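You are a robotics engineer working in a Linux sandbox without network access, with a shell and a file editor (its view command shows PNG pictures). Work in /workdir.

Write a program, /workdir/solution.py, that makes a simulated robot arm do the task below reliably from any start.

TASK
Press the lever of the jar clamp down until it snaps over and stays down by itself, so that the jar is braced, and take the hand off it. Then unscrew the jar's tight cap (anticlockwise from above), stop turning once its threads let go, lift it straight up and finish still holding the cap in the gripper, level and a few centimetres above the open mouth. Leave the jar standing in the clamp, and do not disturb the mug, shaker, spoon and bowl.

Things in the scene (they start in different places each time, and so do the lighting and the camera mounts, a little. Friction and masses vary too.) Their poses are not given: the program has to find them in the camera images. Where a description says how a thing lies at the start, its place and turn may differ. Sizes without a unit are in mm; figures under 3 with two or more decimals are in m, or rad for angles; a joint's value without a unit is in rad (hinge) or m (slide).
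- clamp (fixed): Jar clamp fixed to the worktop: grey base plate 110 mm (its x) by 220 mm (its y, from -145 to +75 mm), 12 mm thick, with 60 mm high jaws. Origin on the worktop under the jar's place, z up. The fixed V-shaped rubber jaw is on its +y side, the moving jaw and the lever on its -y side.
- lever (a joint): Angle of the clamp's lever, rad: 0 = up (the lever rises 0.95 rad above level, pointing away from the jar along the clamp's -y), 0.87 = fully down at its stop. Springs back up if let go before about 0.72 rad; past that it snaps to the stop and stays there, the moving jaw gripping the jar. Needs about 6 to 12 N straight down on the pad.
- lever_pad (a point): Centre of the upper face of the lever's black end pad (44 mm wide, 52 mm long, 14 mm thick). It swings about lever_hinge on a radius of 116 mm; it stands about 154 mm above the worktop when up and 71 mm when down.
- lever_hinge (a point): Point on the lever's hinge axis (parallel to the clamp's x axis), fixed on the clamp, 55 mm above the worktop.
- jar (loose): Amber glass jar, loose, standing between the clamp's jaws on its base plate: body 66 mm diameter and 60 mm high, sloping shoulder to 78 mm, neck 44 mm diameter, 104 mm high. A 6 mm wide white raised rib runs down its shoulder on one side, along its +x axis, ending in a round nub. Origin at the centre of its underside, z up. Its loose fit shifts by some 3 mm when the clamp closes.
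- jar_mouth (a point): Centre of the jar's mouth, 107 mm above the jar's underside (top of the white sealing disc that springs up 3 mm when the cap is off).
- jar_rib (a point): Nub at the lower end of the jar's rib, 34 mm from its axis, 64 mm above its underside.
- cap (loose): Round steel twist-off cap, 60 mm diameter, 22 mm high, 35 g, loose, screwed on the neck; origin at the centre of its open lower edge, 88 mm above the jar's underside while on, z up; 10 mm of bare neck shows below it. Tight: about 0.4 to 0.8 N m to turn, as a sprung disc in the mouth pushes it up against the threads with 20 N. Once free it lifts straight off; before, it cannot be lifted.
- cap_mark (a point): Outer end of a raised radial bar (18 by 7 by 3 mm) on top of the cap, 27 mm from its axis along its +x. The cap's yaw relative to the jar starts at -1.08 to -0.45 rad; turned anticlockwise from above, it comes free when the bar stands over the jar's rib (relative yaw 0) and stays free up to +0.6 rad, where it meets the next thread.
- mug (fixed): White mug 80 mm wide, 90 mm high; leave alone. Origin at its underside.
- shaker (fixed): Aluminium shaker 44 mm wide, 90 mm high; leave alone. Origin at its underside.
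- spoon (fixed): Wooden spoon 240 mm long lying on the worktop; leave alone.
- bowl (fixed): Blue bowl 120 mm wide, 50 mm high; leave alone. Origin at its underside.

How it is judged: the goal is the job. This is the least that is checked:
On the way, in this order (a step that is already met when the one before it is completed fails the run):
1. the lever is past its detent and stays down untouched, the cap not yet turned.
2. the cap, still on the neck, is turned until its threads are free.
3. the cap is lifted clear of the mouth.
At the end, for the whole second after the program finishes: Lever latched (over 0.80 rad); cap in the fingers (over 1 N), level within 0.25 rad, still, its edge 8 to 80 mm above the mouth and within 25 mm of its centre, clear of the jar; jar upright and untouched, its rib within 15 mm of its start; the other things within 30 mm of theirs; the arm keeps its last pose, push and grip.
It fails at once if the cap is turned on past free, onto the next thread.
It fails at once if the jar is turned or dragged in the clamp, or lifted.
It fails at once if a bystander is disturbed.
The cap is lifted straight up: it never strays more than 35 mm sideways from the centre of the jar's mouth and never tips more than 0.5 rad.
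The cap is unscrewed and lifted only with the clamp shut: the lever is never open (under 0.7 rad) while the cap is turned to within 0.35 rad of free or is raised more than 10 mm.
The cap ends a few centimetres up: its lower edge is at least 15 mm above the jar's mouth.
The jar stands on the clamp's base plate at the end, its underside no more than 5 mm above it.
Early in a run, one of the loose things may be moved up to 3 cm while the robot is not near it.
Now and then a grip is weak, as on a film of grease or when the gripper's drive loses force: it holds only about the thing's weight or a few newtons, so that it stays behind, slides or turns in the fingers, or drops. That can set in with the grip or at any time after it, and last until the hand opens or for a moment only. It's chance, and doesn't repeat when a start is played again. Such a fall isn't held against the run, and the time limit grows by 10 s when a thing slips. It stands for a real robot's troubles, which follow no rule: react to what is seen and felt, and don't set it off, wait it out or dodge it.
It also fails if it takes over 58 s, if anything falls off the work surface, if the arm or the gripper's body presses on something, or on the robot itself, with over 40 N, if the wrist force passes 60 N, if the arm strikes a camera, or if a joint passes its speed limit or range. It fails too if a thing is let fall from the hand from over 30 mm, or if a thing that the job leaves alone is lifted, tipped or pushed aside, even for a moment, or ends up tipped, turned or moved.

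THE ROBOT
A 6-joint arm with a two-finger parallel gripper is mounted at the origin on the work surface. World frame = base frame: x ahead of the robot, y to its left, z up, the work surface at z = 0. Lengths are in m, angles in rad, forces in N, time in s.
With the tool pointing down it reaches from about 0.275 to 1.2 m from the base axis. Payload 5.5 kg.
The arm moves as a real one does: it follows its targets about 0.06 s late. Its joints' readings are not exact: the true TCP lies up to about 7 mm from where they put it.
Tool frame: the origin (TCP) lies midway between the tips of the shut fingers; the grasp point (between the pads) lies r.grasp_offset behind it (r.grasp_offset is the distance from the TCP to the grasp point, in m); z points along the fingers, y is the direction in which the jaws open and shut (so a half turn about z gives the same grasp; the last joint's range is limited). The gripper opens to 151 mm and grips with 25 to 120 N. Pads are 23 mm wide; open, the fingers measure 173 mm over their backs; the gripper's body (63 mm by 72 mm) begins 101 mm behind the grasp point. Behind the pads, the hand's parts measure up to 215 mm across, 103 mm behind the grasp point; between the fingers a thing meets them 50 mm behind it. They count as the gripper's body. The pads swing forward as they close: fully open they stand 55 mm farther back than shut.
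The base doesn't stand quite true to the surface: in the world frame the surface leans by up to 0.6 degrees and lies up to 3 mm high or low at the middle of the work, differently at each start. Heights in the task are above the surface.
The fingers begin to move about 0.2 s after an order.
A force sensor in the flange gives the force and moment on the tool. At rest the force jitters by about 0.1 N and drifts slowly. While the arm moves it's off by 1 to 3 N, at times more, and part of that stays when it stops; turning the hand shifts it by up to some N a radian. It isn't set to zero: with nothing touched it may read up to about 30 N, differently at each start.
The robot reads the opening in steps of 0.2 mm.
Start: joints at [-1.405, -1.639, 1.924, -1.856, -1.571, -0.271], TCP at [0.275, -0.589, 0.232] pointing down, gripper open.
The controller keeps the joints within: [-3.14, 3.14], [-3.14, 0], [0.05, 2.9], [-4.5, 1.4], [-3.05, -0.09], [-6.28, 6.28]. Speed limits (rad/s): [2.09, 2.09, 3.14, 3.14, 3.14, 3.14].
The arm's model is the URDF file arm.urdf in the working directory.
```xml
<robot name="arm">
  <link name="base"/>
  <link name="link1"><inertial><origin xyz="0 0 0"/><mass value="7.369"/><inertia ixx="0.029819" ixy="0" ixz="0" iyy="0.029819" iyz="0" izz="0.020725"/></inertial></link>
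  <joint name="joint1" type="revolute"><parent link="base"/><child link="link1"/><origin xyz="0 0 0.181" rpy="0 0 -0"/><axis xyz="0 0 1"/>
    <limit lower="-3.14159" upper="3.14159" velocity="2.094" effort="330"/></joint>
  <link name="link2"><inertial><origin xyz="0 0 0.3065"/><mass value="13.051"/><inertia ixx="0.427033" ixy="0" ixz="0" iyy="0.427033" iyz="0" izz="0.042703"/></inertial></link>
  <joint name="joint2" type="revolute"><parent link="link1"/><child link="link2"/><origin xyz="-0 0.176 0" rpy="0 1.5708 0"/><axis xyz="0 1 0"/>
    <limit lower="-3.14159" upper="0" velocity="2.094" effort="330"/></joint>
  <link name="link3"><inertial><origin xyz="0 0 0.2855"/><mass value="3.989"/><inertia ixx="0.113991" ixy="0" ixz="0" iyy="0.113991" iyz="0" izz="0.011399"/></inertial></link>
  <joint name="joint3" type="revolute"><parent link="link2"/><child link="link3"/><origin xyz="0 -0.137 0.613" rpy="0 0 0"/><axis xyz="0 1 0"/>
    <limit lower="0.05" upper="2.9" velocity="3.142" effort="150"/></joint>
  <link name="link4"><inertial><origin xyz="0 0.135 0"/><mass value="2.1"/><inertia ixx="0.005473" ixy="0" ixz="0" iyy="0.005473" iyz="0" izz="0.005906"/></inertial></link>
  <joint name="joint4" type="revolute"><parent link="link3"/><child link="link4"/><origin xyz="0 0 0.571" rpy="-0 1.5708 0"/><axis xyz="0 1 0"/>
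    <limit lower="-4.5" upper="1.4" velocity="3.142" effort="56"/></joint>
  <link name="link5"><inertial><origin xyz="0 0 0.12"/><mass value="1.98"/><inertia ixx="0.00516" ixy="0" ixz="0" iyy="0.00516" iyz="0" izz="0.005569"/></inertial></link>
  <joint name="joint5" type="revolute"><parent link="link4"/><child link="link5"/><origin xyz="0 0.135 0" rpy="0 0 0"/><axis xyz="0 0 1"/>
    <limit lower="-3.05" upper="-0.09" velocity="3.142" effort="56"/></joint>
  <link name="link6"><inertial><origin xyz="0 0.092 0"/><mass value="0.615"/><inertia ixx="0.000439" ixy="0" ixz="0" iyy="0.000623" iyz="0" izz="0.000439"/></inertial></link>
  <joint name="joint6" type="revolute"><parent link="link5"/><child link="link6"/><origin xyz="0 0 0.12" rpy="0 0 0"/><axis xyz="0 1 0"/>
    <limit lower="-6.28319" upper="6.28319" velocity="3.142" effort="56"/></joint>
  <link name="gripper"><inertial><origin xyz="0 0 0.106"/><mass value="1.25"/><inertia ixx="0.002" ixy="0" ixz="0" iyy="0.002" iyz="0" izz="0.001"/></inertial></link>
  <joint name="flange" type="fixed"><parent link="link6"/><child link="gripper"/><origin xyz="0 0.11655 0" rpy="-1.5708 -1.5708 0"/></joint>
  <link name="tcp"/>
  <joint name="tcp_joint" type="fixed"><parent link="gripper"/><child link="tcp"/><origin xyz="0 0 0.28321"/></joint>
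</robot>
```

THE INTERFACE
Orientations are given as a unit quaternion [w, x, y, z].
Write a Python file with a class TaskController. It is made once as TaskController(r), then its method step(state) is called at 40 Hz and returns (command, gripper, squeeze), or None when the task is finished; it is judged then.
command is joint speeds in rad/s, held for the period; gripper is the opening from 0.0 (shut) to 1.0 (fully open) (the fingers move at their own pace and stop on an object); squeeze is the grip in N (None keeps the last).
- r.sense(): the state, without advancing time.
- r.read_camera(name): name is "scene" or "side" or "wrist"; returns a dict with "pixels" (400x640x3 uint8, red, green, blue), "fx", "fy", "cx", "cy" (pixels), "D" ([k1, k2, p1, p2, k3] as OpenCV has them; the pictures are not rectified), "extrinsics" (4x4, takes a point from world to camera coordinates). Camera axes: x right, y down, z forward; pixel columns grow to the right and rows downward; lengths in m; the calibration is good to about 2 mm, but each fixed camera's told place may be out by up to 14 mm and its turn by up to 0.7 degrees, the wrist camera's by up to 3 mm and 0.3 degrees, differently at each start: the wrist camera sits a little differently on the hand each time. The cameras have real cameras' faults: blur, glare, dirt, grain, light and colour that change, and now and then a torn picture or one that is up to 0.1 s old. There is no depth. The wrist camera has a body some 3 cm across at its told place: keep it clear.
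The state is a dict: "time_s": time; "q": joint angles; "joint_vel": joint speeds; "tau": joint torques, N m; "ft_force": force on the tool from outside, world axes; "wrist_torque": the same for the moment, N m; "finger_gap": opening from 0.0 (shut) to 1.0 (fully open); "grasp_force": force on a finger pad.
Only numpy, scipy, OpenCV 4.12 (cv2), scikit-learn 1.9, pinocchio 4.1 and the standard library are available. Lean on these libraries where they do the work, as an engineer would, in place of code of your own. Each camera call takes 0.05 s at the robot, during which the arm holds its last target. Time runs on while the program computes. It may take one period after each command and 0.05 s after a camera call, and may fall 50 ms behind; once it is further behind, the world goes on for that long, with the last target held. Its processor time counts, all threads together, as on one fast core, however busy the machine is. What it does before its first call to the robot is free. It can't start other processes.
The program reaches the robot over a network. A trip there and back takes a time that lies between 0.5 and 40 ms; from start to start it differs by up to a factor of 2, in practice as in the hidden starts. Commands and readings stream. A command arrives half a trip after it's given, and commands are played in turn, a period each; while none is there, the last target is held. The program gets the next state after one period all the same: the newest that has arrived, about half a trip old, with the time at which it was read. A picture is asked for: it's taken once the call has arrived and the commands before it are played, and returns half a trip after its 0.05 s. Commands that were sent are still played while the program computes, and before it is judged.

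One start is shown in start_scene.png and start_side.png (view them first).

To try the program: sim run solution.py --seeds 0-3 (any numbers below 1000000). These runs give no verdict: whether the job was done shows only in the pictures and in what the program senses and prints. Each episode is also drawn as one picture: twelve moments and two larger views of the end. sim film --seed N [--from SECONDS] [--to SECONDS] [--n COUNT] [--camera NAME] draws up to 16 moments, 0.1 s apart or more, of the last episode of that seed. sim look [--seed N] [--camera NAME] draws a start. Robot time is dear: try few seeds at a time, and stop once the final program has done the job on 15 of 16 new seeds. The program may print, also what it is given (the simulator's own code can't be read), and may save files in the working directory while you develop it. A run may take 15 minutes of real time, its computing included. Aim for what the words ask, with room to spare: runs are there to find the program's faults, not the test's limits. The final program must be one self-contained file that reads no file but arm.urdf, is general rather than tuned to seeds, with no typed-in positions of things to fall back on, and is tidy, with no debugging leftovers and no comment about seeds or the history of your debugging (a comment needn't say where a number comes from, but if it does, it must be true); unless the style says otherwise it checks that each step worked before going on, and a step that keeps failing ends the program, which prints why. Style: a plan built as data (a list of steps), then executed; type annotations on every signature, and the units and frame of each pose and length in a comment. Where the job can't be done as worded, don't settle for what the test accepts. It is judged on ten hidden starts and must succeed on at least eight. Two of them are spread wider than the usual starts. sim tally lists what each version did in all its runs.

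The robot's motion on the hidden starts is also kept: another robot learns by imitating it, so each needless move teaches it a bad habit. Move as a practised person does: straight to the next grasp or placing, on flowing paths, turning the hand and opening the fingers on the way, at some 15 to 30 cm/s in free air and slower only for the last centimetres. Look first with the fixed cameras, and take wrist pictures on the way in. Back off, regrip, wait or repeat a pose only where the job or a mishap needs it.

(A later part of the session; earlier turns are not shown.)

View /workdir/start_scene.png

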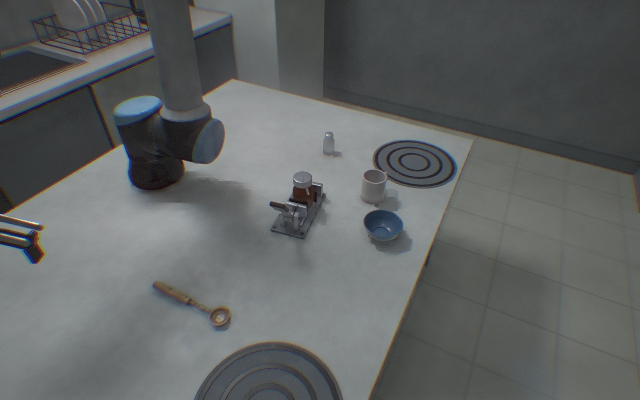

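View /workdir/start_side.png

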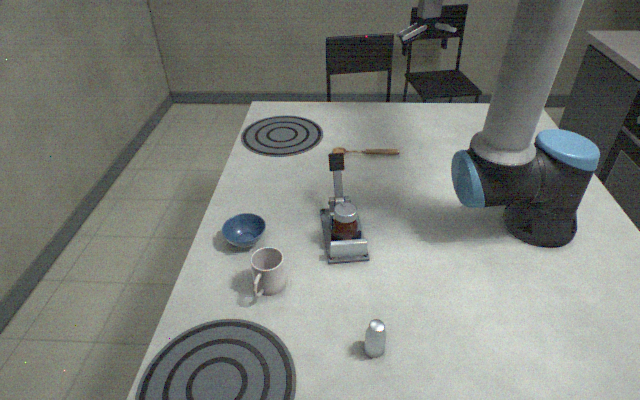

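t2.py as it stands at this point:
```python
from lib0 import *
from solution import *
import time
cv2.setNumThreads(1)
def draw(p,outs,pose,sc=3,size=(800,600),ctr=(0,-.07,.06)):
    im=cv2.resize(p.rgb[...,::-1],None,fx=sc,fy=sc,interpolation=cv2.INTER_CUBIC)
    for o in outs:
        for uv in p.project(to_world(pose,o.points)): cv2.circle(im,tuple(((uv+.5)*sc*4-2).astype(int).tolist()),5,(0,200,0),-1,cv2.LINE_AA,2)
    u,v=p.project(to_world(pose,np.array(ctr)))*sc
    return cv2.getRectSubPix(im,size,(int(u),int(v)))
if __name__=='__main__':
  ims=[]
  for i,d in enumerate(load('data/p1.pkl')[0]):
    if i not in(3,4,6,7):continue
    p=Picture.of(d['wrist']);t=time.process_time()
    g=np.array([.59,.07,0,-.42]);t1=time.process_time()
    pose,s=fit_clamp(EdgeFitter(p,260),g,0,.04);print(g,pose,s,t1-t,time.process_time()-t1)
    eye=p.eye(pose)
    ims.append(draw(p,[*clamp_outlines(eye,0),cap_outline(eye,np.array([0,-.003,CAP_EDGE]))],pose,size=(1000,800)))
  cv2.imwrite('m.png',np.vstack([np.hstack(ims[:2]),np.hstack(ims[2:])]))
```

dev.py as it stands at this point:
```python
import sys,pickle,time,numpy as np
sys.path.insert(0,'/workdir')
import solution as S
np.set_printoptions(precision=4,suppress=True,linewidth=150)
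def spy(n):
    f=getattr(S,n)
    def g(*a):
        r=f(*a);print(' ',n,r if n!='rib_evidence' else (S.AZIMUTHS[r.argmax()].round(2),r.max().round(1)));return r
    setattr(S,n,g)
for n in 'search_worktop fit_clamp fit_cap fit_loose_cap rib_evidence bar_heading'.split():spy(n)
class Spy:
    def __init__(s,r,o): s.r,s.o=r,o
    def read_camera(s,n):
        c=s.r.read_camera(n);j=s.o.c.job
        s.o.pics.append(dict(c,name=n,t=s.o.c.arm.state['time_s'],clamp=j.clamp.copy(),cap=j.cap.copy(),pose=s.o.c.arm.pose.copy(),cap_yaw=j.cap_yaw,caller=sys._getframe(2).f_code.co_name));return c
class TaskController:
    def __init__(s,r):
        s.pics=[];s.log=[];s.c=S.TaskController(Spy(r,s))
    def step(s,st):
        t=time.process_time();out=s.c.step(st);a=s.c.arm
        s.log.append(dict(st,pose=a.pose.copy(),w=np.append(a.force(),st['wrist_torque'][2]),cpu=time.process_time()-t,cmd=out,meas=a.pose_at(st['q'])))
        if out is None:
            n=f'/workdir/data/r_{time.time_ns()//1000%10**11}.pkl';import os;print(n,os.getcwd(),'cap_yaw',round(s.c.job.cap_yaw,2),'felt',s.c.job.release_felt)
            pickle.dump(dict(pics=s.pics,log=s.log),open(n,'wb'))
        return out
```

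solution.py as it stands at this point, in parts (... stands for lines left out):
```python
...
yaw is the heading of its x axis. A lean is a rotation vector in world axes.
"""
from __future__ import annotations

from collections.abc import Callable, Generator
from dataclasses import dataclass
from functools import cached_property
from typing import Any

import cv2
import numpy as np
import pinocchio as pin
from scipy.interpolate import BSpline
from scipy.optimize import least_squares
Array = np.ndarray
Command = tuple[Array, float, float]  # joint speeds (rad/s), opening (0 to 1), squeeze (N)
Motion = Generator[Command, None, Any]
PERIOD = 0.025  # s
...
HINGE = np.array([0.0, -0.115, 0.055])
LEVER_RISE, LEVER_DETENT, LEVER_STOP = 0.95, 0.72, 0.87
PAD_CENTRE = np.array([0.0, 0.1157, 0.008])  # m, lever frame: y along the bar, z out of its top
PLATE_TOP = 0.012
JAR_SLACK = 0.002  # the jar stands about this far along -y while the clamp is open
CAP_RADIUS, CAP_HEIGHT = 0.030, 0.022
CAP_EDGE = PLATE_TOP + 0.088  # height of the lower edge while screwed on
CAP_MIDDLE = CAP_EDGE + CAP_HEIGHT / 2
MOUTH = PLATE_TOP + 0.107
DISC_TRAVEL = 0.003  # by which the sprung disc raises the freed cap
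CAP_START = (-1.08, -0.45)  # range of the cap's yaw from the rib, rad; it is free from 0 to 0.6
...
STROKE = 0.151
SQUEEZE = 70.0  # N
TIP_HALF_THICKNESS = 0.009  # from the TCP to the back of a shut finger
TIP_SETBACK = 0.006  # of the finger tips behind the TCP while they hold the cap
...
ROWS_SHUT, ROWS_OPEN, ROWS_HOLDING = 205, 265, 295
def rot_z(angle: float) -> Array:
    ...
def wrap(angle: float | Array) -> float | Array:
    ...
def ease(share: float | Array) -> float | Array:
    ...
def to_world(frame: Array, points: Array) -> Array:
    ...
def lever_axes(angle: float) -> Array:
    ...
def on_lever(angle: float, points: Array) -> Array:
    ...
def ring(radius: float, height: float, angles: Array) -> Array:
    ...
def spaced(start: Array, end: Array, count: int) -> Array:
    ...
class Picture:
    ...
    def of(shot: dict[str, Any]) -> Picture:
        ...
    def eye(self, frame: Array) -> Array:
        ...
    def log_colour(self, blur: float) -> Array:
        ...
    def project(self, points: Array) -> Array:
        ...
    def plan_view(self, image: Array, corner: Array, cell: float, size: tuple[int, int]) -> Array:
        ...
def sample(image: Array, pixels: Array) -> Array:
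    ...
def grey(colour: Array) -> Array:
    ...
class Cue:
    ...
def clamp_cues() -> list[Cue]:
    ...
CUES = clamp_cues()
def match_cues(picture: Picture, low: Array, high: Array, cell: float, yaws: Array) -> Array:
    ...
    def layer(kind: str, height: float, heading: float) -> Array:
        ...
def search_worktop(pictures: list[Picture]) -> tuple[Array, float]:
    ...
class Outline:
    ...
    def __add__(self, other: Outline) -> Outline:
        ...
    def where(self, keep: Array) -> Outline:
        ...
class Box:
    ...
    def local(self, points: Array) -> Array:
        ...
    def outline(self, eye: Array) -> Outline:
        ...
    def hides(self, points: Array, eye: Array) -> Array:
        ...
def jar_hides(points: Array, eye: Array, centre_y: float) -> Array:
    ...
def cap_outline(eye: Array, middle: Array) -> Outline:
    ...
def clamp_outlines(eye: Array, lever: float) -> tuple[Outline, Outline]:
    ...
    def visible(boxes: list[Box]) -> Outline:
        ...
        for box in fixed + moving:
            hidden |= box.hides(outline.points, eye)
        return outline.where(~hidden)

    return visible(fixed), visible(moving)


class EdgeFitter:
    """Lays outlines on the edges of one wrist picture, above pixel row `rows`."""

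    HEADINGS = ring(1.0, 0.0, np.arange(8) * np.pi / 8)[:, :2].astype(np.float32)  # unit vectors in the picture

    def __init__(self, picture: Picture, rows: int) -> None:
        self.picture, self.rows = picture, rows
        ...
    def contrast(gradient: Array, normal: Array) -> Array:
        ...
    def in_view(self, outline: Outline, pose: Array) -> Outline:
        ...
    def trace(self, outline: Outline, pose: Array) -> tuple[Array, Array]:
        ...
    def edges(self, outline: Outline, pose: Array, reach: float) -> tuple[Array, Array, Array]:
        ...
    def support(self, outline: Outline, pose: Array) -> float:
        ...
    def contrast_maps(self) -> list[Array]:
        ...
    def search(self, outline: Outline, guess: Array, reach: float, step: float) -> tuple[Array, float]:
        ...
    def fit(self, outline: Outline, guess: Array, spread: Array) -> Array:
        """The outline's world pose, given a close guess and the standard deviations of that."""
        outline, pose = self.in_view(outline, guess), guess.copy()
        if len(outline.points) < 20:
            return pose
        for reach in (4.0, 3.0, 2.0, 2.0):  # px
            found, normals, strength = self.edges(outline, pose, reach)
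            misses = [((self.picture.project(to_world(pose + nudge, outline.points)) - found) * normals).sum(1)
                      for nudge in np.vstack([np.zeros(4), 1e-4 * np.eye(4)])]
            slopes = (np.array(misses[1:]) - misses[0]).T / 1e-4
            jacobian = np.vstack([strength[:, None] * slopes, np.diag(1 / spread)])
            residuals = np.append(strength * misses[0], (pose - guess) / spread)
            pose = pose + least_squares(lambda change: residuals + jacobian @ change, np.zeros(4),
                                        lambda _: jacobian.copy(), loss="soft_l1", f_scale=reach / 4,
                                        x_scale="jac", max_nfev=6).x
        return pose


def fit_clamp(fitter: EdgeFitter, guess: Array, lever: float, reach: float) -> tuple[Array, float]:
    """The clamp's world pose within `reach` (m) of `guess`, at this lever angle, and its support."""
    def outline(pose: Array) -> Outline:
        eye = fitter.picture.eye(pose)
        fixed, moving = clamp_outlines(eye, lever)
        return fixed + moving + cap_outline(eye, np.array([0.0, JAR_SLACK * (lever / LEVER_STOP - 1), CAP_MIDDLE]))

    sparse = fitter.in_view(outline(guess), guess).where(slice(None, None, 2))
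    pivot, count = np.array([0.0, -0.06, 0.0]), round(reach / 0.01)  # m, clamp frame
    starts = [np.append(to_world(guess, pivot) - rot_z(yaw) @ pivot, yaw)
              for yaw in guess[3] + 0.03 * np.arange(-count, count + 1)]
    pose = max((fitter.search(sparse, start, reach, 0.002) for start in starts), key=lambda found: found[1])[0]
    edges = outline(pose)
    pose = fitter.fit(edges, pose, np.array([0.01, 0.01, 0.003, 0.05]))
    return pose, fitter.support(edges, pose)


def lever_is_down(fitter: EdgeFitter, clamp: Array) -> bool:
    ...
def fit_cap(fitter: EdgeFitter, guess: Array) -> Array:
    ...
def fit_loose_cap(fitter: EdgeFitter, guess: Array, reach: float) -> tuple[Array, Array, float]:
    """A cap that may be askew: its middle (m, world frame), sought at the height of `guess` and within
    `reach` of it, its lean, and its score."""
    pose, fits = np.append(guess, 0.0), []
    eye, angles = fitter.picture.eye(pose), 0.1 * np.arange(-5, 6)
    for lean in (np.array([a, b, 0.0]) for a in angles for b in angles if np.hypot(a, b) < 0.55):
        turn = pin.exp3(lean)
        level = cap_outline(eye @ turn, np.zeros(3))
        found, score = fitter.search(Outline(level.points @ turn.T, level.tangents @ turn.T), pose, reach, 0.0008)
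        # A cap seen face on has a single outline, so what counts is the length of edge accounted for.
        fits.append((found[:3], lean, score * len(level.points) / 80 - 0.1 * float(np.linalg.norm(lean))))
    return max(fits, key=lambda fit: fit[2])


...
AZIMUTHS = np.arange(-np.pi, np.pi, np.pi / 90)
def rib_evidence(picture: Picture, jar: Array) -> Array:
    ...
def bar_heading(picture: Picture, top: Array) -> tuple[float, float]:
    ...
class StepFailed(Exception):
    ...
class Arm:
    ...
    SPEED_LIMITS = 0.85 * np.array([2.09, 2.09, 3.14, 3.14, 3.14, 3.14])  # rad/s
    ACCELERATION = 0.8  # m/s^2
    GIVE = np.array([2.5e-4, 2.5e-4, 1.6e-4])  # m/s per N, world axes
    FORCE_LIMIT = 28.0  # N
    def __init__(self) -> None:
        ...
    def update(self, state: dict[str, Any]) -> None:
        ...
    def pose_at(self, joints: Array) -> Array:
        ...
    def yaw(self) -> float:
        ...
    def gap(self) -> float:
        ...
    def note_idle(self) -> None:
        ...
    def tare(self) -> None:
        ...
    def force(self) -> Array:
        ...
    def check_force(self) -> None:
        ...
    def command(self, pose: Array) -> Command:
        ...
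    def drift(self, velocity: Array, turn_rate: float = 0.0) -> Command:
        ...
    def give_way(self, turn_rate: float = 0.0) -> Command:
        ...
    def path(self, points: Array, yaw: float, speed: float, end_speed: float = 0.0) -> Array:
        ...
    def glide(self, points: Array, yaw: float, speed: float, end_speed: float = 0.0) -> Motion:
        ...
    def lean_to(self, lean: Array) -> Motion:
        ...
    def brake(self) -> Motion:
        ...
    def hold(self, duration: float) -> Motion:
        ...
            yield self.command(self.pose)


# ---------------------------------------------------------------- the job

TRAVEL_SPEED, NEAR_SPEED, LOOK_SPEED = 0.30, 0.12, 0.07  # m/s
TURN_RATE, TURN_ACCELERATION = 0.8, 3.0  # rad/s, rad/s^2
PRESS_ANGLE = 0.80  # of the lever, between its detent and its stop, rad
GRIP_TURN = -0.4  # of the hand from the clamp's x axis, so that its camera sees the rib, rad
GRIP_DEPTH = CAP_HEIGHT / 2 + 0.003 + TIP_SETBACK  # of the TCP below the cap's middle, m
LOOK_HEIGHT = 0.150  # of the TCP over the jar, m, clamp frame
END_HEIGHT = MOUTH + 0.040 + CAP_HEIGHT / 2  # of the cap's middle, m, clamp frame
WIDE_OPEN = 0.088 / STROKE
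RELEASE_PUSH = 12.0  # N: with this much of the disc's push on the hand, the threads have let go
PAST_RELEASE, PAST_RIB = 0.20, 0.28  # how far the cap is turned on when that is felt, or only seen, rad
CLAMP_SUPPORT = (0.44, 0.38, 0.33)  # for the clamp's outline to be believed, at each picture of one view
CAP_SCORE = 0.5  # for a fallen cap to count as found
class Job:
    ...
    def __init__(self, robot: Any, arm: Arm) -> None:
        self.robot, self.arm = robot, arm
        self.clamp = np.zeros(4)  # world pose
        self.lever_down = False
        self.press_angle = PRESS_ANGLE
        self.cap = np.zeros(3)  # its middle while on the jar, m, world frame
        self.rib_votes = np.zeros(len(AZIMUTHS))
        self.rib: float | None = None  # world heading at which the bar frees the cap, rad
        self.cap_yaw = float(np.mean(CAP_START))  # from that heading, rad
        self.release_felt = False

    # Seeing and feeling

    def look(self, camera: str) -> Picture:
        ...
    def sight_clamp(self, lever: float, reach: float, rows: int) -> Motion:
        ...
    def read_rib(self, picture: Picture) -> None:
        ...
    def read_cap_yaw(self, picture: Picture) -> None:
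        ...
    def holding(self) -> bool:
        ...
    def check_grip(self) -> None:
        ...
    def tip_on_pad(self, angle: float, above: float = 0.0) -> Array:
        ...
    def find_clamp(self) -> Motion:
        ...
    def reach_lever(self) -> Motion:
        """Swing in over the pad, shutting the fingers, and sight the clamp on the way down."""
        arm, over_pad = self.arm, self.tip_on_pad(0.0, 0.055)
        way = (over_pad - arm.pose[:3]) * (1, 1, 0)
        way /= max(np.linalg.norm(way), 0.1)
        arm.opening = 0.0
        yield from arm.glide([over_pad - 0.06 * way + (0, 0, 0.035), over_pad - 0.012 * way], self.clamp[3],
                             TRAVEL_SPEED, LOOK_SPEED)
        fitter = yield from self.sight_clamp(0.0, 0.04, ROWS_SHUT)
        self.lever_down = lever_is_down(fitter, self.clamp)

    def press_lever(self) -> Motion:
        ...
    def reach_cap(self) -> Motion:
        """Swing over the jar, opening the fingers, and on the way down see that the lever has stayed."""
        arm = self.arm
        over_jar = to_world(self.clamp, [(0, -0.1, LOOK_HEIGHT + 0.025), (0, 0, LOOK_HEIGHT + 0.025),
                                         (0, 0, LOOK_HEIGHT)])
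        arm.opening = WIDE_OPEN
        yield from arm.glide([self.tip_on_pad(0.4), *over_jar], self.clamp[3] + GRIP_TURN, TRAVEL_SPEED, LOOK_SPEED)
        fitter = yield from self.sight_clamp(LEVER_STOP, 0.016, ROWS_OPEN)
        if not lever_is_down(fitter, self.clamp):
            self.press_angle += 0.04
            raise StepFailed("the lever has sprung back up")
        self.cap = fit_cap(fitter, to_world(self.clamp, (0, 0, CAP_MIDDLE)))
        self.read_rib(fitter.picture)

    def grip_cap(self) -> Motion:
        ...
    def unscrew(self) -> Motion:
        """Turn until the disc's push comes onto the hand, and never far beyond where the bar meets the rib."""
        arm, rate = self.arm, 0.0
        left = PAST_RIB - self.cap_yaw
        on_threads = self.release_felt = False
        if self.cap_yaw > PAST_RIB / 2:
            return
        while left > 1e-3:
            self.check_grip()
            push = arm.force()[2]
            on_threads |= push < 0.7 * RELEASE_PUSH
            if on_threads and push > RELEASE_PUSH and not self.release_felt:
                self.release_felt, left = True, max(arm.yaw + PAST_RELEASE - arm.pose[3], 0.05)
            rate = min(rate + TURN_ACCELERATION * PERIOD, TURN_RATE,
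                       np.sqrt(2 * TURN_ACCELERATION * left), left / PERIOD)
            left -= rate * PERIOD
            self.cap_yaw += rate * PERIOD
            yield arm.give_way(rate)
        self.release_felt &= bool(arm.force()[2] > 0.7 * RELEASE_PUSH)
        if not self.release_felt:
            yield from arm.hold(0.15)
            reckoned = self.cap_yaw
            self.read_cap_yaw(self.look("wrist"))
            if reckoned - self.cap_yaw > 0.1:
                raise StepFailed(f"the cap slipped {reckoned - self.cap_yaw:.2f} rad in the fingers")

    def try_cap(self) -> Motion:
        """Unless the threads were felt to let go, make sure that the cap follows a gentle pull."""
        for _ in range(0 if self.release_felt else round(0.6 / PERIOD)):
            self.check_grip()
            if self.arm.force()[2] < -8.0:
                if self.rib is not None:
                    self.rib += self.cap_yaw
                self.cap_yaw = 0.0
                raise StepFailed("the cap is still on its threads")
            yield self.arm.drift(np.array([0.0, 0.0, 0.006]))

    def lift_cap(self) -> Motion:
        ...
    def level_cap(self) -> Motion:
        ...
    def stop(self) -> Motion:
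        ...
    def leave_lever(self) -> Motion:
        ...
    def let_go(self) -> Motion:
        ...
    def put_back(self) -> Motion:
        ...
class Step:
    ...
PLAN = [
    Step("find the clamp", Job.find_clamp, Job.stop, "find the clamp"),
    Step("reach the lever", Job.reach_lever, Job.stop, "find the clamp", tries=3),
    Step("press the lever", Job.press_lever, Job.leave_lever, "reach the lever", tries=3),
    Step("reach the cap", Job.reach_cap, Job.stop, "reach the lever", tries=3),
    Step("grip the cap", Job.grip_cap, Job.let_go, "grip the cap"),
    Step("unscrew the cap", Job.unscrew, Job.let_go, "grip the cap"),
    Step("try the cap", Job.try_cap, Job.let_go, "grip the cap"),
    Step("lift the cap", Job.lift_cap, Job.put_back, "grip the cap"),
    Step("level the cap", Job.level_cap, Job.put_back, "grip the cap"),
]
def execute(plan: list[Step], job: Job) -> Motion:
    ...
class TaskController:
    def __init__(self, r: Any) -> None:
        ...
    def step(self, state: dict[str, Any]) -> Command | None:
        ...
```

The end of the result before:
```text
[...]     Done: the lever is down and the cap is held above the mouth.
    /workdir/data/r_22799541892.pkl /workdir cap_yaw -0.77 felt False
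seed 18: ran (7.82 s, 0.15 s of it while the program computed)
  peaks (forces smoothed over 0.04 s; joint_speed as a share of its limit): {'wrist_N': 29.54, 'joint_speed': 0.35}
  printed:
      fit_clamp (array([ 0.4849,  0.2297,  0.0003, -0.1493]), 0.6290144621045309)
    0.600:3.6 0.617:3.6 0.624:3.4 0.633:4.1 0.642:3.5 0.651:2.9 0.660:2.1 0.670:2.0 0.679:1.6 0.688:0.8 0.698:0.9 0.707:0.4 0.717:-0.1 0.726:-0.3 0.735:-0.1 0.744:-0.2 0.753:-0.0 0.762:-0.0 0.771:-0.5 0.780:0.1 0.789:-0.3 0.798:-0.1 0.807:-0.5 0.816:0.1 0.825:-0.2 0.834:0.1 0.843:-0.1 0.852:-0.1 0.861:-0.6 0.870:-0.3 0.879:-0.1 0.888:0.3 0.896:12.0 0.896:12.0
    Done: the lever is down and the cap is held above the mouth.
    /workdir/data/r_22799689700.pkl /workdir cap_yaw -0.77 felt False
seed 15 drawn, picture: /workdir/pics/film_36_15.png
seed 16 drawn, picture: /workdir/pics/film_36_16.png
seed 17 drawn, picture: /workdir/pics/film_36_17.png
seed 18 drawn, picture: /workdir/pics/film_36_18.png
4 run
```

```bash
cd /workdir; cat > t9.py <<'E'
from t2 import *
for f in sorted(glob.glob('data/r_*')):
    d=pickle.load(open(f,'rb'));P=d['pics'];L=[l for l in d['log'] if P[2]['t']<l['time_s']<P[3]['t']]
    c1=P[3]['clamp'];c2=P[4]['clamp']
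    dm=lambda c:(np.linalg.inv(c['extrinsics'])[2,3]-.2234-c['pose'][2])*1e3
    print(f,'cut %.1f'%((min(l['meas'][2] for l in L)-min(l['pose'][2] for l in L))*1e3),'z1 %.1f z2 %.1f'%(c1[2]*1e3,c2[2]*1e3),'rest %.1f'%(1e3*fit_clamp(EdgeFitter(Picture.of(P[4]),215),c2,.87,.008)[0][2]),'lag %.1f %.1f'%(dm(P[2]),dm(P[3])))
d=pickle.load(open('data/r_22763836740.pkl','rb'));P=d['pics'];p=Picture.of(P[3]);c=P[4]['clamp'];eye=p.eye(c)
cv2.imwrite('m.png',draw(p,[*clamp_outlines(eye,.87),cap_outline(eye,np.array([0,0,CAP_MIDDLE]))],c,sc=3,size=(1300,800),ctr=(0,-.08,.07)))
E
OMP_NUM_THREADS=1 python t9.py
```

View /workdir/m.png

```text
data/r_22429632589.pkl cut 0.1 z1 -4.3 z2 -2.4 rest -3.3 lag 2.3 4.5
data/r_22429717436.pkl cut -0.0 z1 1.5 z2 0.3 rest 4.5 lag 2.3 4.6
data/r_22430529148.pkl cut 0.0 z1 0.7 z2 0.8 rest 3.5 lag 2.3 4.6
data/r_22431919558.pkl cut -0.0 z1 -1.6 z2 -3.7 rest 0.8 lag 2.3 4.6
data/r_22442753519.pkl cut 0.1 z1 -0.1 z2 -0.6 rest 2.3 lag 2.3 4.5
data/r_22443912432.pkl cut -0.0 z1 -3.8 z2 -3.3 rest -1.6 lag 2.4 4.6
data/r_22498230318.pkl cut 0.1 z1 -2.2 z2 -3.5 rest -2.5 lag 2.4 4.5
data/r_22518591690.pkl cut 0.1 z1 -2.9 z2 -3.6 rest -0.9 lag 2.3 4.5
data/r_22550251606.pkl cut 0.1 z1 -1.1 z2 -1.2 rest 0.5 lag 2.3 4.5
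data/r_22571678590.pkl cut 0.0 z1 -1.3 z2 -1.2 rest 2.2 lag 2.3 4.5
data/r_22587481829.pkl cut 0.5 z1 -2.5 z2 -2.6 rest -1.8 lag 2.3 4.6
data/r_22758914715.pkl cut -0.0 z1 -2.6 z2 -1.1 rest 0.2 lag 2.3 4.6
data/r_22759793808.pkl cut 0.1 z1 -2.2 z2 -0.7 rest 0.4 lag 2.3 4.5
data/r_22763836740.pkl cut 0.0 z1 -0.2 z2 3.2 rest 2.9 lag 2.3 4.6
data/r_22777115957.pkl cut 0.5 z1 -2.6 z2 -3.9 rest -3.2 lag 2.3 4.5
```

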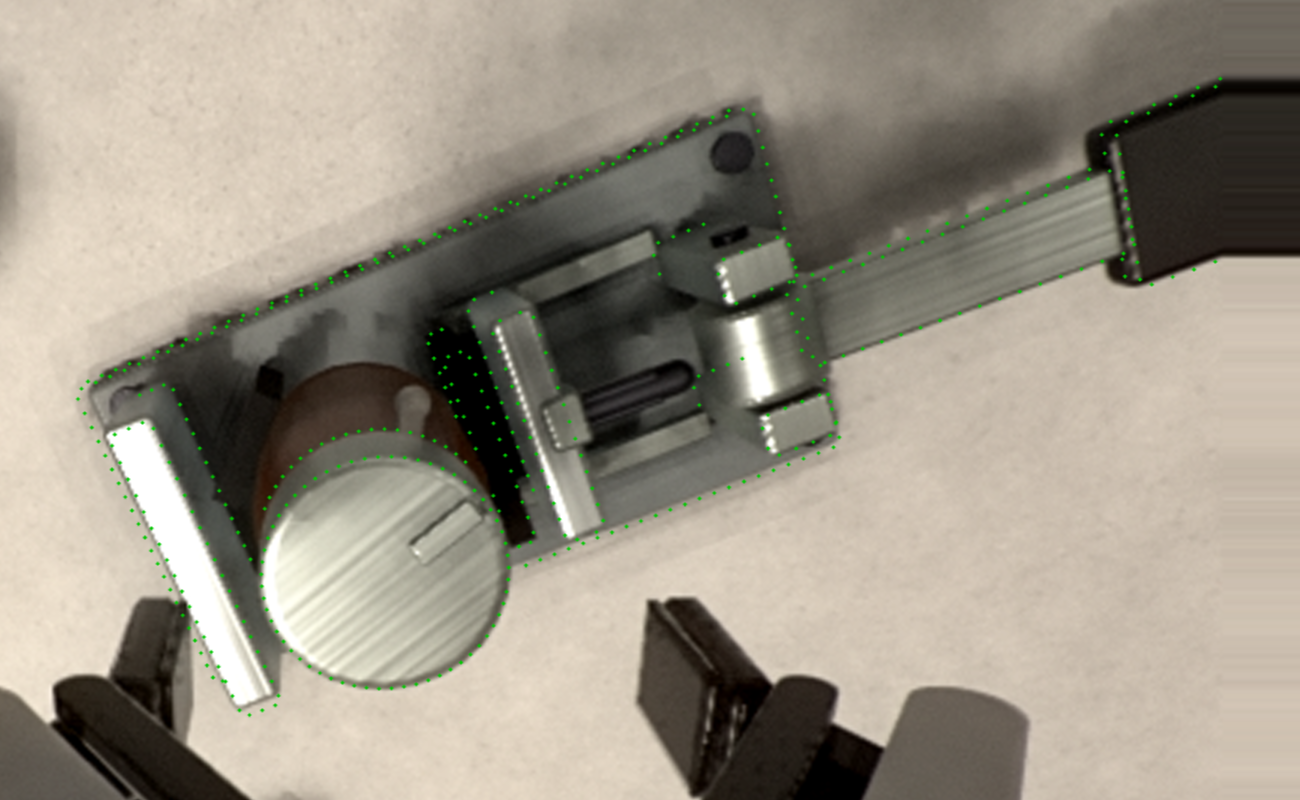

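```bash
cd /workdir; python - <<'E'
s=open('solution.py').read()
def rep(a,b):
    global s
    assert s.count(a)==1,a
    s=s.replace(a,b)
rep("PRESS_ANGLE = 0.80","PRESS_ANGLE = 0.83")
rep("self.press_angle += 0.04","self.press_angle += 0.03")
rep('''        """Swing in over the pad, shutting the fingers, and sight the clamp on the way down."""''','''        """Swing in over the pad, shutting the fingers, and sight the clamp. The way in is nearly level,
        so that a late picture does not falsify the clamp's height."""''')
rep('''[over_pad - 0.06 * way + (0, 0, 0.035), over_pad - 0.012 * way]''','''[over_pad - 0.08 * way + (0, 0, 0.012), over_pad - 0.018 * way]''')
rep("        self.release_felt = False\n\n","        self.release_felt = False\n        self.unscrewed = False\n\n")
rep("        if self.cap_yaw > PAST_RIB / 2:","        if self.unscrewed or self.cap_yaw > PAST_RIB / 2:")
rep('''                if self.rib is not None:
                    self.rib += self.cap_yaw
                self.cap_yaw = 0.0
''','''                overrated = max(self.cap_yaw, 0.0)
                if self.rib is not None:
                    self.rib += overrated
                self.cap_yaw -= overrated
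                self.unscrewed = False
''')
rep('''np.array([0.0, 0.0, 0.006]))
''','''np.array([0.0, 0.0, 0.006]))
        self.unscrewed = True
''')
open('solution.py','w').write(s)
E
sed -n '/^# -* the job/,$p' solution.py; awk 'length>120{print FILENAME": "FNR}' solution.py
```

```text
# ---------------------------------------------------------------- the job

TRAVEL_SPEED, NEAR_SPEED, LOOK_SPEED = 0.30, 0.12, 0.07  # m/s
TURN_RATE, TURN_ACCELERATION = 0.8, 3.0  # rad/s, rad/s^2
PRESS_ANGLE = 0.83  # of the lever, between its detent and its stop, rad
GRIP_TURN = -0.4  # of the hand from the clamp's x axis, so that its camera sees the rib, rad
GRIP_DEPTH = CAP_HEIGHT / 2 + 0.003 + TIP_SETBACK  # of the TCP below the cap's middle, m
LOOK_HEIGHT = 0.150  # of the TCP over the jar, m, clamp frame
END_HEIGHT = MOUTH + 0.040 + CAP_HEIGHT / 2  # of the cap's middle, m, clamp frame
WIDE_OPEN = 0.088 / STROKE
RELEASE_PUSH = 12.0  # N: with this much of the disc's push on the hand, the threads have let go
PAST_RELEASE, PAST_RIB = 0.20, 0.28  # how far the cap is turned on when that is felt, or only seen, rad
CLAMP_SUPPORT = (0.44, 0.38, 0.33)  # for the clamp's outline to be believed, at each picture of one view
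CAP_SCORE = 0.5  # for a fallen cap to count as found


class Job:
    """The steps and their recoveries, and what they have found out so far."""

    def __init__(self, robot: Any, arm: Arm) -> None:
        self.robot, self.arm = robot, arm
        self.clamp = np.zeros(4)  # world pose
        self.lever_down = False
        self.press_angle = PRESS_ANGLE
        self.cap = np.zeros(3)  # its middle while on the jar, m, world frame
        self.rib_votes = np.zeros(len(AZIMUTHS))
        self.rib: float | None = None  # world heading at which the bar frees the cap, rad
        self.cap_yaw = float(np.mean(CAP_START))  # from that heading, rad
        self.release_felt = False
        self.unscrewed = False

    # Seeing and feeling

    def look(self, camera: str) -> Picture:
        return Picture.of(self.robot.read_camera(camera))

    def sight_clamp(self, lever: float, reach: float, rows: int) -> Motion:
        """Refine the clamp's pose from a wrist picture, stopping for more if it is unclear; returns its fitter."""
        for needed in CLAMP_SUPPORT:
            fitter = EdgeFitter(self.look("wrist"), rows)
            pose, support = fit_clamp(fitter, self.clamp, lever, reach)
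            if support > needed:
                self.clamp = pose
                return fitter
            yield from self.arm.brake()
            yield from self.arm.hold(0.15)
            reach *= 1.4
        raise StepFailed(f"the wrist camera does not show the clamp as expected (support {support:.2f})")

    def read_rib(self, picture: Picture) -> None:
        self.rib_votes += rib_evidence(picture, np.append(self.cap - (0.0, 0.0, CAP_MIDDLE), self.clamp[3]))

    def read_cap_yaw(self, picture: Picture) -> None:
        """Update the cap's yaw from its bar. Without a clear rib the first reading counts as the middle of
        the starting range, and without a clear bar the yaw stays as reckoned from the hand's turning."""
        heading, clarity = bar_heading(picture, self.cap + (0.0, 0.0, CAP_HEIGHT / 2))
        if clarity < 10:
            return
        if self.rib is None:
            rib = self.clamp[3] + AZIMUTHS[self.rib_votes.argmax()]
            seen = self.cap_yaw + wrap(2 * (heading - rib - self.cap_yaw)) / 2
            if self.rib_votes.max() > 2.0 and CAP_START[0] - 0.15 < seen < self.cap_yaw + 0.45:
                self.cap_yaw = seen
            self.rib = heading - self.cap_yaw
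        self.cap_yaw += wrap(2 * (heading - self.rib - self.cap_yaw)) / 2

    def holding(self) -> bool:
        return abs(self.arm.gap - 2 * CAP_RADIUS) < 0.006

    def check_grip(self) -> None:
        if not self.holding():
            raise StepFailed(f"the cap is not between the fingers (gap {1e3 * self.arm.gap:.0f} mm)")
        if self.arm.state["grasp_force"] < 0.6 * SQUEEZE:
            raise StepFailed(f"the grip is weak ({self.arm.state['grasp_force']:.0f} N)")

    def tip_on_pad(self, angle: float, above: float = 0.0) -> Array:
        """The TCP (m, world frame) that puts the back of a finger tip `above` the pad's centre."""
        return to_world(self.clamp, on_lever(angle, PAD_CENTRE) + (0.0, TIP_HALF_THICKNESS, above))

    # Steps

    def find_clamp(self) -> Motion:
        self.clamp, score = search_worktop([self.look("scene"), self.look("side")])
        self.clamp[3] = self.arm.pose[3] + wrap(self.clamp[3] - self.arm.pose[3])
        if score < 2.8:
            yield from self.arm.hold(0.1)
            raise StepFailed(f"the fixed cameras show no clamp (score {score:.1f})")

    def reach_lever(self) -> Motion:
        """Swing in over the pad, shutting the fingers, and sight the clamp. The way in is nearly level,
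        so that a late picture does not falsify the clamp's height."""
        arm, over_pad = self.arm, self.tip_on_pad(0.0, 0.055)
        way = (over_pad - arm.pose[:3]) * (1, 1, 0)
        way /= max(np.linalg.norm(way), 0.1)
        arm.opening = 0.0
        yield from arm.glide([over_pad - 0.08 * way + (0, 0, 0.012), over_pad - 0.018 * way], self.clamp[3],
                             TRAVEL_SPEED, LOOK_SPEED)
        fitter = yield from self.sight_clamp(0.0, 0.04, ROWS_SHUT)
        self.lever_down = lever_is_down(fitter, self.clamp)

    def press_lever(self) -> Motion:
        """Take the pad along its arc, past the detent."""
        if self.lever_down:
            return
        arm, peak = self.arm, 0.0
        arm.tare()
        arc = [self.tip_on_pad(0.0, 0.03), *map(self.tip_on_pad, np.linspace(0.0, self.press_angle, 7))]
        for pose in arm.path(arc, self.clamp[3], NEAR_SPEED):
            peak = max(peak, arm.force()[2])
            if arm.force()[2] > 15.0 and pose[2] < self.tip_on_pad(LEVER_DETENT)[2]:  # it is on its stop
                arm.velocity[:] = 0.0
                break
            arm.check_force()
            yield arm.command(pose)
        if peak < 3.0:
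            raise StepFailed("the finger tips missed the pad")

    def reach_cap(self) -> Motion:
        """Swing over the jar, opening the fingers, and on the way down see that the lever has stayed."""
        arm = self.arm
        over_jar = to_world(self.clamp, [(0, -0.1, LOOK_HEIGHT + 0.025), (0, 0, LOOK_HEIGHT + 0.025),
                                         (0, 0, LOOK_HEIGHT)])
        arm.opening = WIDE_OPEN
        yield from arm.glide([self.tip_on_pad(0.4), *over_jar], self.clamp[3] + GRIP_TURN, TRAVEL_SPEED, LOOK_SPEED)
        fitter = yield from self.sight_clamp(LEVER_STOP, 0.016, ROWS_OPEN)
        if not lever_is_down(fitter, self.clamp):
            self.press_angle += 0.03
            raise StepFailed("the lever has sprung back up")
        self.cap = fit_cap(fitter, to_world(self.clamp, (0, 0, CAP_MIDDLE)))
        self.read_rib(fitter.picture)

    def grip_cap(self) -> Motion:
        """Come down around the cap, read its yaw while the fingers close, and let them centre the hand."""
        arm, place = self.arm, self.cap - (0.0, 0.0, GRIP_DEPTH)
        lined_up = np.append(place[:2], 0.7 * arm.pose[2] + 0.3 * place[2])
        poses = arm.path([lined_up, place], min(arm.pose[3], self.clamp[3] + 1.1), NEAR_SPEED)
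        for k, pose in enumerate([*poses, *[poses[-1]] * 4]):
            arm.opening = 0.0 if k >= len(poses) - 3 else WIDE_OPEN
            arm.check_force()
            arm.note_idle()
            yield arm.command(pose)
        arm.tare()
        picture = self.look("wrist")
        self.read_rib(picture)
        self.read_cap_yaw(picture)
        pressed = 0.0
        for _ in range(round(1.0 / PERIOD)):
            pressed = pressed + PERIOD if arm.state["grasp_force"] > 5.0 else 0.0
            if pressed > 0.12:
                break
            yield arm.give_way()
        self.check_grip()

    def unscrew(self) -> Motion:
        """Turn until the disc's push comes onto the hand, and never far beyond where the bar meets the rib."""
        arm, rate = self.arm, 0.0
        left = PAST_RIB - self.cap_yaw
        on_threads = self.release_felt = False
        if self.unscrewed or self.cap_yaw > PAST_RIB / 2:
            return
        while left > 1e-3:
            self.check_grip()
            push = arm.force()[2]
            on_threads |= push < 0.7 * RELEASE_PUSH
            if on_threads and push > RELEASE_PUSH and not self.release_felt:
                self.release_felt, left = True, max(arm.yaw + PAST_RELEASE - arm.pose[3], 0.05)
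            rate = min(rate + TURN_ACCELERATION * PERIOD, TURN_RATE,
                       np.sqrt(2 * TURN_ACCELERATION * left), left / PERIOD)
            left -= rate * PERIOD
            self.cap_yaw += rate * PERIOD
            yield arm.give_way(rate)
        self.release_felt &= bool(arm.force()[2] > 0.7 * RELEASE_PUSH)
        if not self.release_felt:
            yield from arm.hold(0.15)
            reckoned = self.cap_yaw
            self.read_cap_yaw(self.look("wrist"))
            if reckoned - self.cap_yaw > 0.1:
                raise StepFailed(f"the cap slipped {reckoned - self.cap_yaw:.2f} rad in the fingers")

    def try_cap(self) -> Motion:
        """Unless the threads were felt to let go, make sure that the cap follows a gentle pull."""
        for _ in range(0 if self.release_felt else round(0.6 / PERIOD)):
            self.check_grip()
            if self.arm.force()[2] < -8.0:
                overrated = max(self.cap_yaw, 0.0)
                if self.rib is not None:
                    self.rib += overrated
                self.cap_yaw -= overrated
                self.unscrewed = False
                raise StepFailed("the cap is still on its threads")
            yield self.arm.drift(np.array([0.0, 0.0, 0.006]))
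        self.unscrewed = True

    def lift_cap(self) -> Motion:
        arm = self.arm
        top = np.append(arm.pose[:2], self.clamp[2] + END_HEIGHT - GRIP_DEPTH)
        for pose in arm.path([top], arm.pose[3], NEAR_SPEED):
            self.check_grip()
            if arm.force()[2] < -12.0:
                raise StepFailed("the cap is caught on the jar")
            yield arm.command(pose)

    def level_cap(self) -> Motion:
        """See that the cap is well in the fingers, and lean the hand if it is held askew."""
        arm = self.arm
        for _ in range(3):
            yield from arm.hold(0.1)
            expected = arm.pose[:3] + GRIP_DEPTH * pin.exp3(arm.lean)[:, 2]
            middle, lean, _ = fit_loose_cap(EdgeFitter(self.look("wrist"), ROWS_HOLDING), expected, 0.0104)
            yield from arm.hold(2 * PERIOD)
            self.check_grip()
            # Seen at a slant, a cap that has slid down seems to have moved towards the camera.
            if (middle - expected) @ rot_z(arm.pose[3])[:, 0] > 0.005:
                raise StepFailed("the cap has slid in the fingers")
            if np.linalg.norm(lean) < 0.15:
                return
            yield from arm.lean_to(arm.lean - lean)
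        raise StepFailed("the cap does not come level")

    # Recoveries

    def stop(self) -> Motion:
        yield from self.arm.brake()

    def leave_lever(self) -> Motion:
        arm = self.arm
        way = [self.tip_on_pad(0.3), self.tip_on_pad(0.0, 0.04)]
        arm.velocity[:] = 0.0
        for pose in arm.path([point for point in way if point[2] > arm.pose[2]] or way[1:], arm.pose[3], NEAR_SPEED):
            yield arm.command(pose)

    def let_go(self) -> Motion:
        """Open the fingers; if they were not on the cap, rise and find where it lies."""
        arm, was_holding = self.arm, self.holding()
        arm.opening = WIDE_OPEN
        for _ in range(round(1.5 / PERIOD)):
            if arm.gap > 2 * CAP_RADIUS + 0.02:
                break
            yield arm.give_way()
        if was_holding:
            self.cap[:2] = arm.pose[:2]
            return
        for pose in arm.path(to_world(self.clamp, [(0, 0, LOOK_HEIGHT)]), arm.pose[3], NEAR_SPEED):
            yield arm.command(pose)
        for _ in range(3):
            yield from arm.hold(0.15)
            on_disc = to_world(self.clamp, (0, 0, CAP_MIDDLE + DISC_TRAVEL))
            self.cap, _, score = fit_loose_cap(EdgeFitter(self.look("wrist"), ROWS_OPEN), on_disc, 0.02)
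            if score > CAP_SCORE:
                return
        raise StepFailed("the cap is no longer on the jar")

    def put_back(self) -> Motion:
        """Lower the cap onto the jar, if it is still in the fingers, and let go."""
        arm, seat = self.arm, self.clamp[2] + CAP_MIDDLE + DISC_TRAVEL - GRIP_DEPTH
        yield from arm.brake()
        yield from arm.lean_to(np.zeros(3))
        speed = 0.0
        while self.holding() and arm.pose[2] > seat:
            if speed > 0.02 and arm.force()[2] > 6.0:
                break
            speed = min(speed + arm.ACCELERATION * PERIOD, 0.08 if arm.pose[2] > seat + 0.03 else 0.025)
            yield arm.drift(np.array([0.0, 0.0, -speed]))
        yield from self.let_go()


# ---------------------------------------------------------------- the plan

@dataclass(frozen=True)
class Step:
    name: str
    act: Callable[[Job], Motion]
    recover: Callable[[Job], Motion]  # run when the step's check fails
    retry_from: str  # the step to go on with after that
    tries: int = 4


PLAN = [
    Step("find the clamp", Job.find_clamp, Job.stop, "find the clamp"),
    Step("reach the lever", Job.reach_lever, Job.stop, "find the clamp", tries=3),
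    Step("press the lever", Job.press_lever, Job.leave_lever, "reach the lever", tries=3),
    Step("reach the cap", Job.reach_cap, Job.stop, "reach the lever", tries=3),
    Step("grip the cap", Job.grip_cap, Job.let_go, "grip the cap"),
    Step("unscrew the cap", Job.unscrew, Job.let_go, "grip the cap"),
    Step("try the cap", Job.try_cap, Job.let_go, "grip the cap"),
    Step("lift the cap", Job.lift_cap, Job.put_back, "grip the cap"),
    Step("level the cap", Job.level_cap, Job.put_back, "grip the cap"),
]


def execute(plan: list[Step], job: Job) -> Motion:
    names = [step.name for step in plan]
    failures = dict.fromkeys(names, 0)
    index = 0
    try:
        while index < len(plan):
            step = plan[index]
            try:
                yield from step.act(job)
                index += 1
            except StepFailed as failure:
                failures[step.name] += 1
                if failures[step.name] >= step.tries:
                    raise
                print(f"{job.arm.state['time_s']:.1f} s, {step.name}: {failure}; trying again")
                yield from step.recover(job)
                index = names.index(step.retry_from)
        print("Done: the lever is down and the cap is held above the mouth.")
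    except StepFailed as failure:
        print(f"Giving up, could not {plan[index].name}: {failure}.")
        yield from job.stop()


class TaskController:
    def __init__(self, r: Any) -> None:
        cv2.setNumThreads(1)
        self.arm = Arm()
        self.job = Job(r, self.arm)
        self.motion = execute(PLAN, self.job)

    def step(self, state: dict[str, Any]) -> Command | None:
        self.arm.update(state)
        return next(self.motion, None)
```

```bash
cd /workdir; python - <<'E'
s=open('solution.py').read()
def rep(a,b):
    global s
    assert s.count(a)==1,a
    s=s.replace(a,b)
rep("middle, lean, _ = fit_loose_cap(EdgeFitter(self.look(\"wrist\"), ROWS_HOLDING), expected, 0.0104)","middle, lean, score = fit_loose_cap(EdgeFitter(self.look(\"wrist\"), ROWS_HOLDING), expected, 0.01)")
rep('''            # Seen at a slant''','''            if score < CAP_SCORE:
                continue
            # Seen at a slant''')
rep('"the cap does not come level"','"the cap is not seen to be level"')
rep("# for a fallen cap to count as found","# for a loose cap to count as found")
rep("from typing import Any","from operator import itemgetter\nfrom typing import Any")
rep("key=lambda found: found[1]","key=itemgetter(1)")
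rep("key=lambda fit: fit[2]","key=itemgetter(2)")
i=s.index("            pose = pose + least_squares");j=s.index("        return pose\n",i)
s=s[:i]+"            pose = pose + robust_step(residuals, jacobian, reach / 4)\n"+s[j:]
rep('''class EdgeFitter:''','''def robust_step(residuals: Array, jacobian: Array, scale: float) -> Array:
    """The change that best cancels linearised residuals, discounting those beyond `scale`."""
    def remaining(change: Array) -> Array:
        return residuals + jacobian @ change

    def slopes(_: Array) -> Array:
        return jacobian.copy()

    return least_squares(remaining, np.zeros(jacobian.shape[1]), slopes, loss="soft_l1", f_scale=scale,
                         x_scale="jac", max_nfev=6).x


class EdgeFitter:''')
rep('''                overrated = max(self.cap_yaw, 0.0)
''','''                overrated = max(self.cap_yaw, 0.0)  # a cap that is still held has not passed the rib
''')
open('solution.py','w').write(s)
E
grep -n lambda solution.py; mv data/r_* old/; sim run dev.py --seeds 100-107 | grep -v -e drawn
```

```text
seed 100: ran (9.81 s, 0.15 s of it while the program computed)
  peaks (forces smoothed over 0.04 s; joint_speed as a share of its limit): {'wrist_N': 19.37, 'joint_speed': 0.31}
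  printed:
      search_worktop (array([ 0.605 ,  0.01  ,  0.    , -0.1745]), 3.967041015625)
      fit_clamp (array([ 0.5947, -0.001 , -0.0007, -0.1632]), 0.6000458992718626)
      fit_clamp (array([ 0.5937,  0.0007, -0.0025, -0.1646]), 0.6393308393445329)
      fit_cap [0.5939 0.0006 0.1085]
      rib_evidence (np.float64(0.59), np.float64(3.0))
      rib_evidence (np.float64(0.59), np.float64(2.5))
      bar_heading (2.670353755551324, 451.34564208984375)
      fit_loose_cap (array([ 0.5938, -0.0001,  0.1675]), array([0., 0., 0.]), 0.6935379803180695)
    Done: the lever is down and the cap is held above the mouth.
    /workdir/data/r_22872243949.pkl /workdir cap_yaw 0.22 felt True
seed 101: ran (9.83 s, 0.15 s of it while the program computed)
  peaks (forces smoothed over 0.04 s; joint_speed as a share of its limit): {'wrist_N': 19.53, 'joint_speed': 0.26}
  printed:
      search_worktop (array([0.5525, 0.065 , 0.    , 0.5236]), 4.972765922546387)
      fit_clamp (array([ 0.5439,  0.0653, -0.0038,  0.5228]), 0.6532571251820499)
      fit_clamp (array([ 0.5439,  0.0665, -0.0041,  0.5236]), 0.6783401680825213)
      fit_cap [0.5437 0.0678 0.107 ]
      rib_evidence (np.float64(-0.21), np.float64(3.1))
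      rib_evidence (np.float64(-0.21), np.float64(2.7))
      bar_heading (2.8099800957108703, 635.6710205078125)
      fit_loose_cap (array([0.5444, 0.0673, 0.1659]), array([0.1, 0. , 0. ]), 0.8182154142856598)
    Done: the lever is down and the cap is held above the mouth.
    /workdir/data/r_22870912478.pkl /workdir cap_yaw 0.23 felt True
seed 102: ran (9.86 s, 0.15 s of it while the program computed)
  peaks (forces smoothed over 0.04 s; joint_speed as a share of its limit): {'wrist_N': 20.21, 'joint_speed': 0.33}
  printed:
      search_worktop (array([ 0.585 ,  0.0525,  0.    , -0.4363]), 4.139346122741699)
      fit_clamp (array([ 0.5875,  0.0501, -0.0064, -0.4289]), 0.6727197787190886)
      fit_clamp (array([ 0.588 ,  0.0504, -0.0066, -0.4283]), 0.6149671279203647)
      fit_cap [0.5878 0.0502 0.1044]
      rib_evidence (np.float64(0.1), np.float64(2.7))
      rib_evidence (np.float64(0.1), np.float64(2.8))
      bar_heading (1.9198621771937625, 110.5194091796875)
      fit_loose_cap (array([0.588 , 0.0493, 0.1634]), array([0., 0., 0.]), 0.7655540823936462)
    Done: the lever is down and the cap is held above the mouth.
    /workdir/data/r_22871182241.pkl /workdir cap_yaw 0.18 felt True
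seed 103: ran (9.4 s, 0.2 s of it while the program computed)
  peaks (forces smoothed over 0.04 s; joint_speed as a share of its limit): {'wrist_N': 21.82, 'joint_speed': 0.3}
  printed:
      search_worktop (array([ 0.5575, -0.02  ,  0.    , -0.    ]), 4.665990829467773)
      fit_clamp (array([ 0.555 , -0.0216, -0.0058, -0.0227]), 0.6460617633948926)
      fit_clamp (array([ 0.5544, -0.0201, -0.0059, -0.0207]), 0.611343703750572)
      fit_cap [ 0.5546 -0.0203  0.1052]
      rib_evidence (np.float64(0.21), np.float64(3.2))
      rib_evidence (np.float64(0.21), np.float64(3.2))
      bar_heading (2.705260340591211, 265.60443115234375)
      fit_loose_cap (array([ 0.5554, -0.0213,  0.1641]), array([ 0. , -0.1,  0. ]), 0.7762595021724701)
    Done: the lever is down and the cap is held above the mouth.
    /workdir/data/r_22874282601.pkl /workdir cap_yaw 0.23 felt True
seed 104: ran (9.66 s, 0.12 s of it while the program computed)
  peaks (forces smoothed over 0.04 s; joint_speed as a share of its limit): {'wrist_N': 19.49, 'joint_speed': 0.33}
  printed:
      search_worktop (array([ 0.5275,  0.085 ,  0.    , -0.0873]), 4.7956342697143555)
      fit_clamp (array([ 0.5272,  0.0856,  0.0004, -0.0772]), 0.6679145017934245)
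      fit_clamp (array([ 0.5281,  0.0873, -0.0004, -0.0841]), 0.6947526915660416)
      fit_cap [0.5277 0.0875 0.1107]
      rib_evidence (np.float64(-0.14), np.float64(2.4))
      rib_evidence (np.float64(-0.14), np.float64(1.1))
      bar_heading (2.1467549799530254, 13.293330192565918)
      fit_loose_cap (array([0.5275, 0.0876, 0.1696]), array([ 0.1, -0.1,  0. ]), 0.7507543585264308)
    Done: the lever is down and the cap is held above the mouth.
    /workdir/data/r_22883366282.pkl /workdir cap_yaw 0.19 felt True
seed 105: ran (11.0 s, 0.12 s of it while the program computed)
  peaks (forces smoothed over 0.04 s; joint_speed as a share of its limit): {'wrist_N': 22.53, 'joint_speed': 0.3}
  printed:
      search_worktop (array([0.5475, 0.2   , 0.    , 0.2618]), 4.30857515335083)
      fit_clamp (array([0.5618, 0.1928, 0.0007, 0.2383]), 0.6858488727943636)
      fit_clamp (array([0.5616, 0.1927, 0.0013, 0.2385]), 0.6758010352239252)
      fit_cap [0.5615 0.1929 0.1124]
      rib_evidence (np.float64(0.07), np.float64(3.2))
      rib_evidence (np.float64(0.07), np.float64(3.2))
      bar_heading (2.827433388230814, 261.2762451171875)
    6.7 s, unscrew the cap: the grip is weak (38 N); trying again
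      rib_evidence (np.float64(0.03), np.float64(3.2))
      bar_heading (2.8099800957108703, 306.5262451171875)
      fit_loose_cap (array([0.5637, 0.193 , 0.1713]), array([0., 0., 0.]), 0.8108900904655456)
    Done: the lever is down and the cap is held above the mouth.
    /workdir/data/r_22894004172.pkl /workdir cap_yaw 0.22 felt True
seed 106: ran (10.34 s, 0.11 s of it while the program computed)
  peaks (forces smoothed over 0.04 s; joint_speed as a share of its limit): {'wrist_N': 21.06, 'joint_speed': 0.28}
  printed:
      search_worktop (array([0.5025, 0.115 , 0.    , 0.6109]), 4.453418731689453)
      fit_clamp (array([ 0.5055,  0.1132, -0.0013,  0.6131]), 0.6940652532846866)
      fit_clamp (array([ 0.5054,  0.1135, -0.0006,  0.6117]), 0.7065294908140186)
      fit_cap [0.5053 0.1133 0.1106]
      rib_evidence (np.float64(-0.42), np.float64(3.2))
      rib_evidence (np.float64(-0.45), np.float64(3.2))
      bar_heading (2.286381320112572, 330.7568664550781)
      fit_loose_cap (array([0.5057, 0.1127, 0.1694]), array([0.1, 0.1, 0. ]), 0.7761170885526759)
    Done: the lever is down and the cap is held above the mouth.
    /workdir/data/r_22885430570.pkl /workdir cap_yaw 0.2 felt True
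seed 107: ran (9.89 s, 0.13 s of it while the program computed)
  peaks (forces smoothed over 0.04 s; joint_speed as a share of its limit): {'wrist_N': 22.24, 'joint_speed': 0.31}
  printed:
      search_worktop (array([0.445 , 0.05  , 0.    , 0.3491]), 4.34795618057251)
      fit_clamp (array([ 0.4335,  0.0534, -0.0031,  0.3083]), 0.6519567651833491)
      fit_clamp (array([ 0.4331,  0.0537, -0.0056,  0.3067]), 0.6562423876767436)
      fit_cap [0.4334 0.0533 0.1054]
      rib_evidence (np.float64(0.7), np.float64(2.5))
      rib_evidence (np.float64(0.7), np.float64(2.8))
      bar_heading (0.03490658503988659, 18.543872833251953)
      fit_loose_cap (array([0.4349, 0.0524, 0.1644]), array([0., 0., 0.]), 0.7285600066184997)
    Done: the lever is down and the cap is held above the mouth.
    /workdir/data/r_22888838473.pkl /workdir cap_yaw 0.21 felt True
8 run
```

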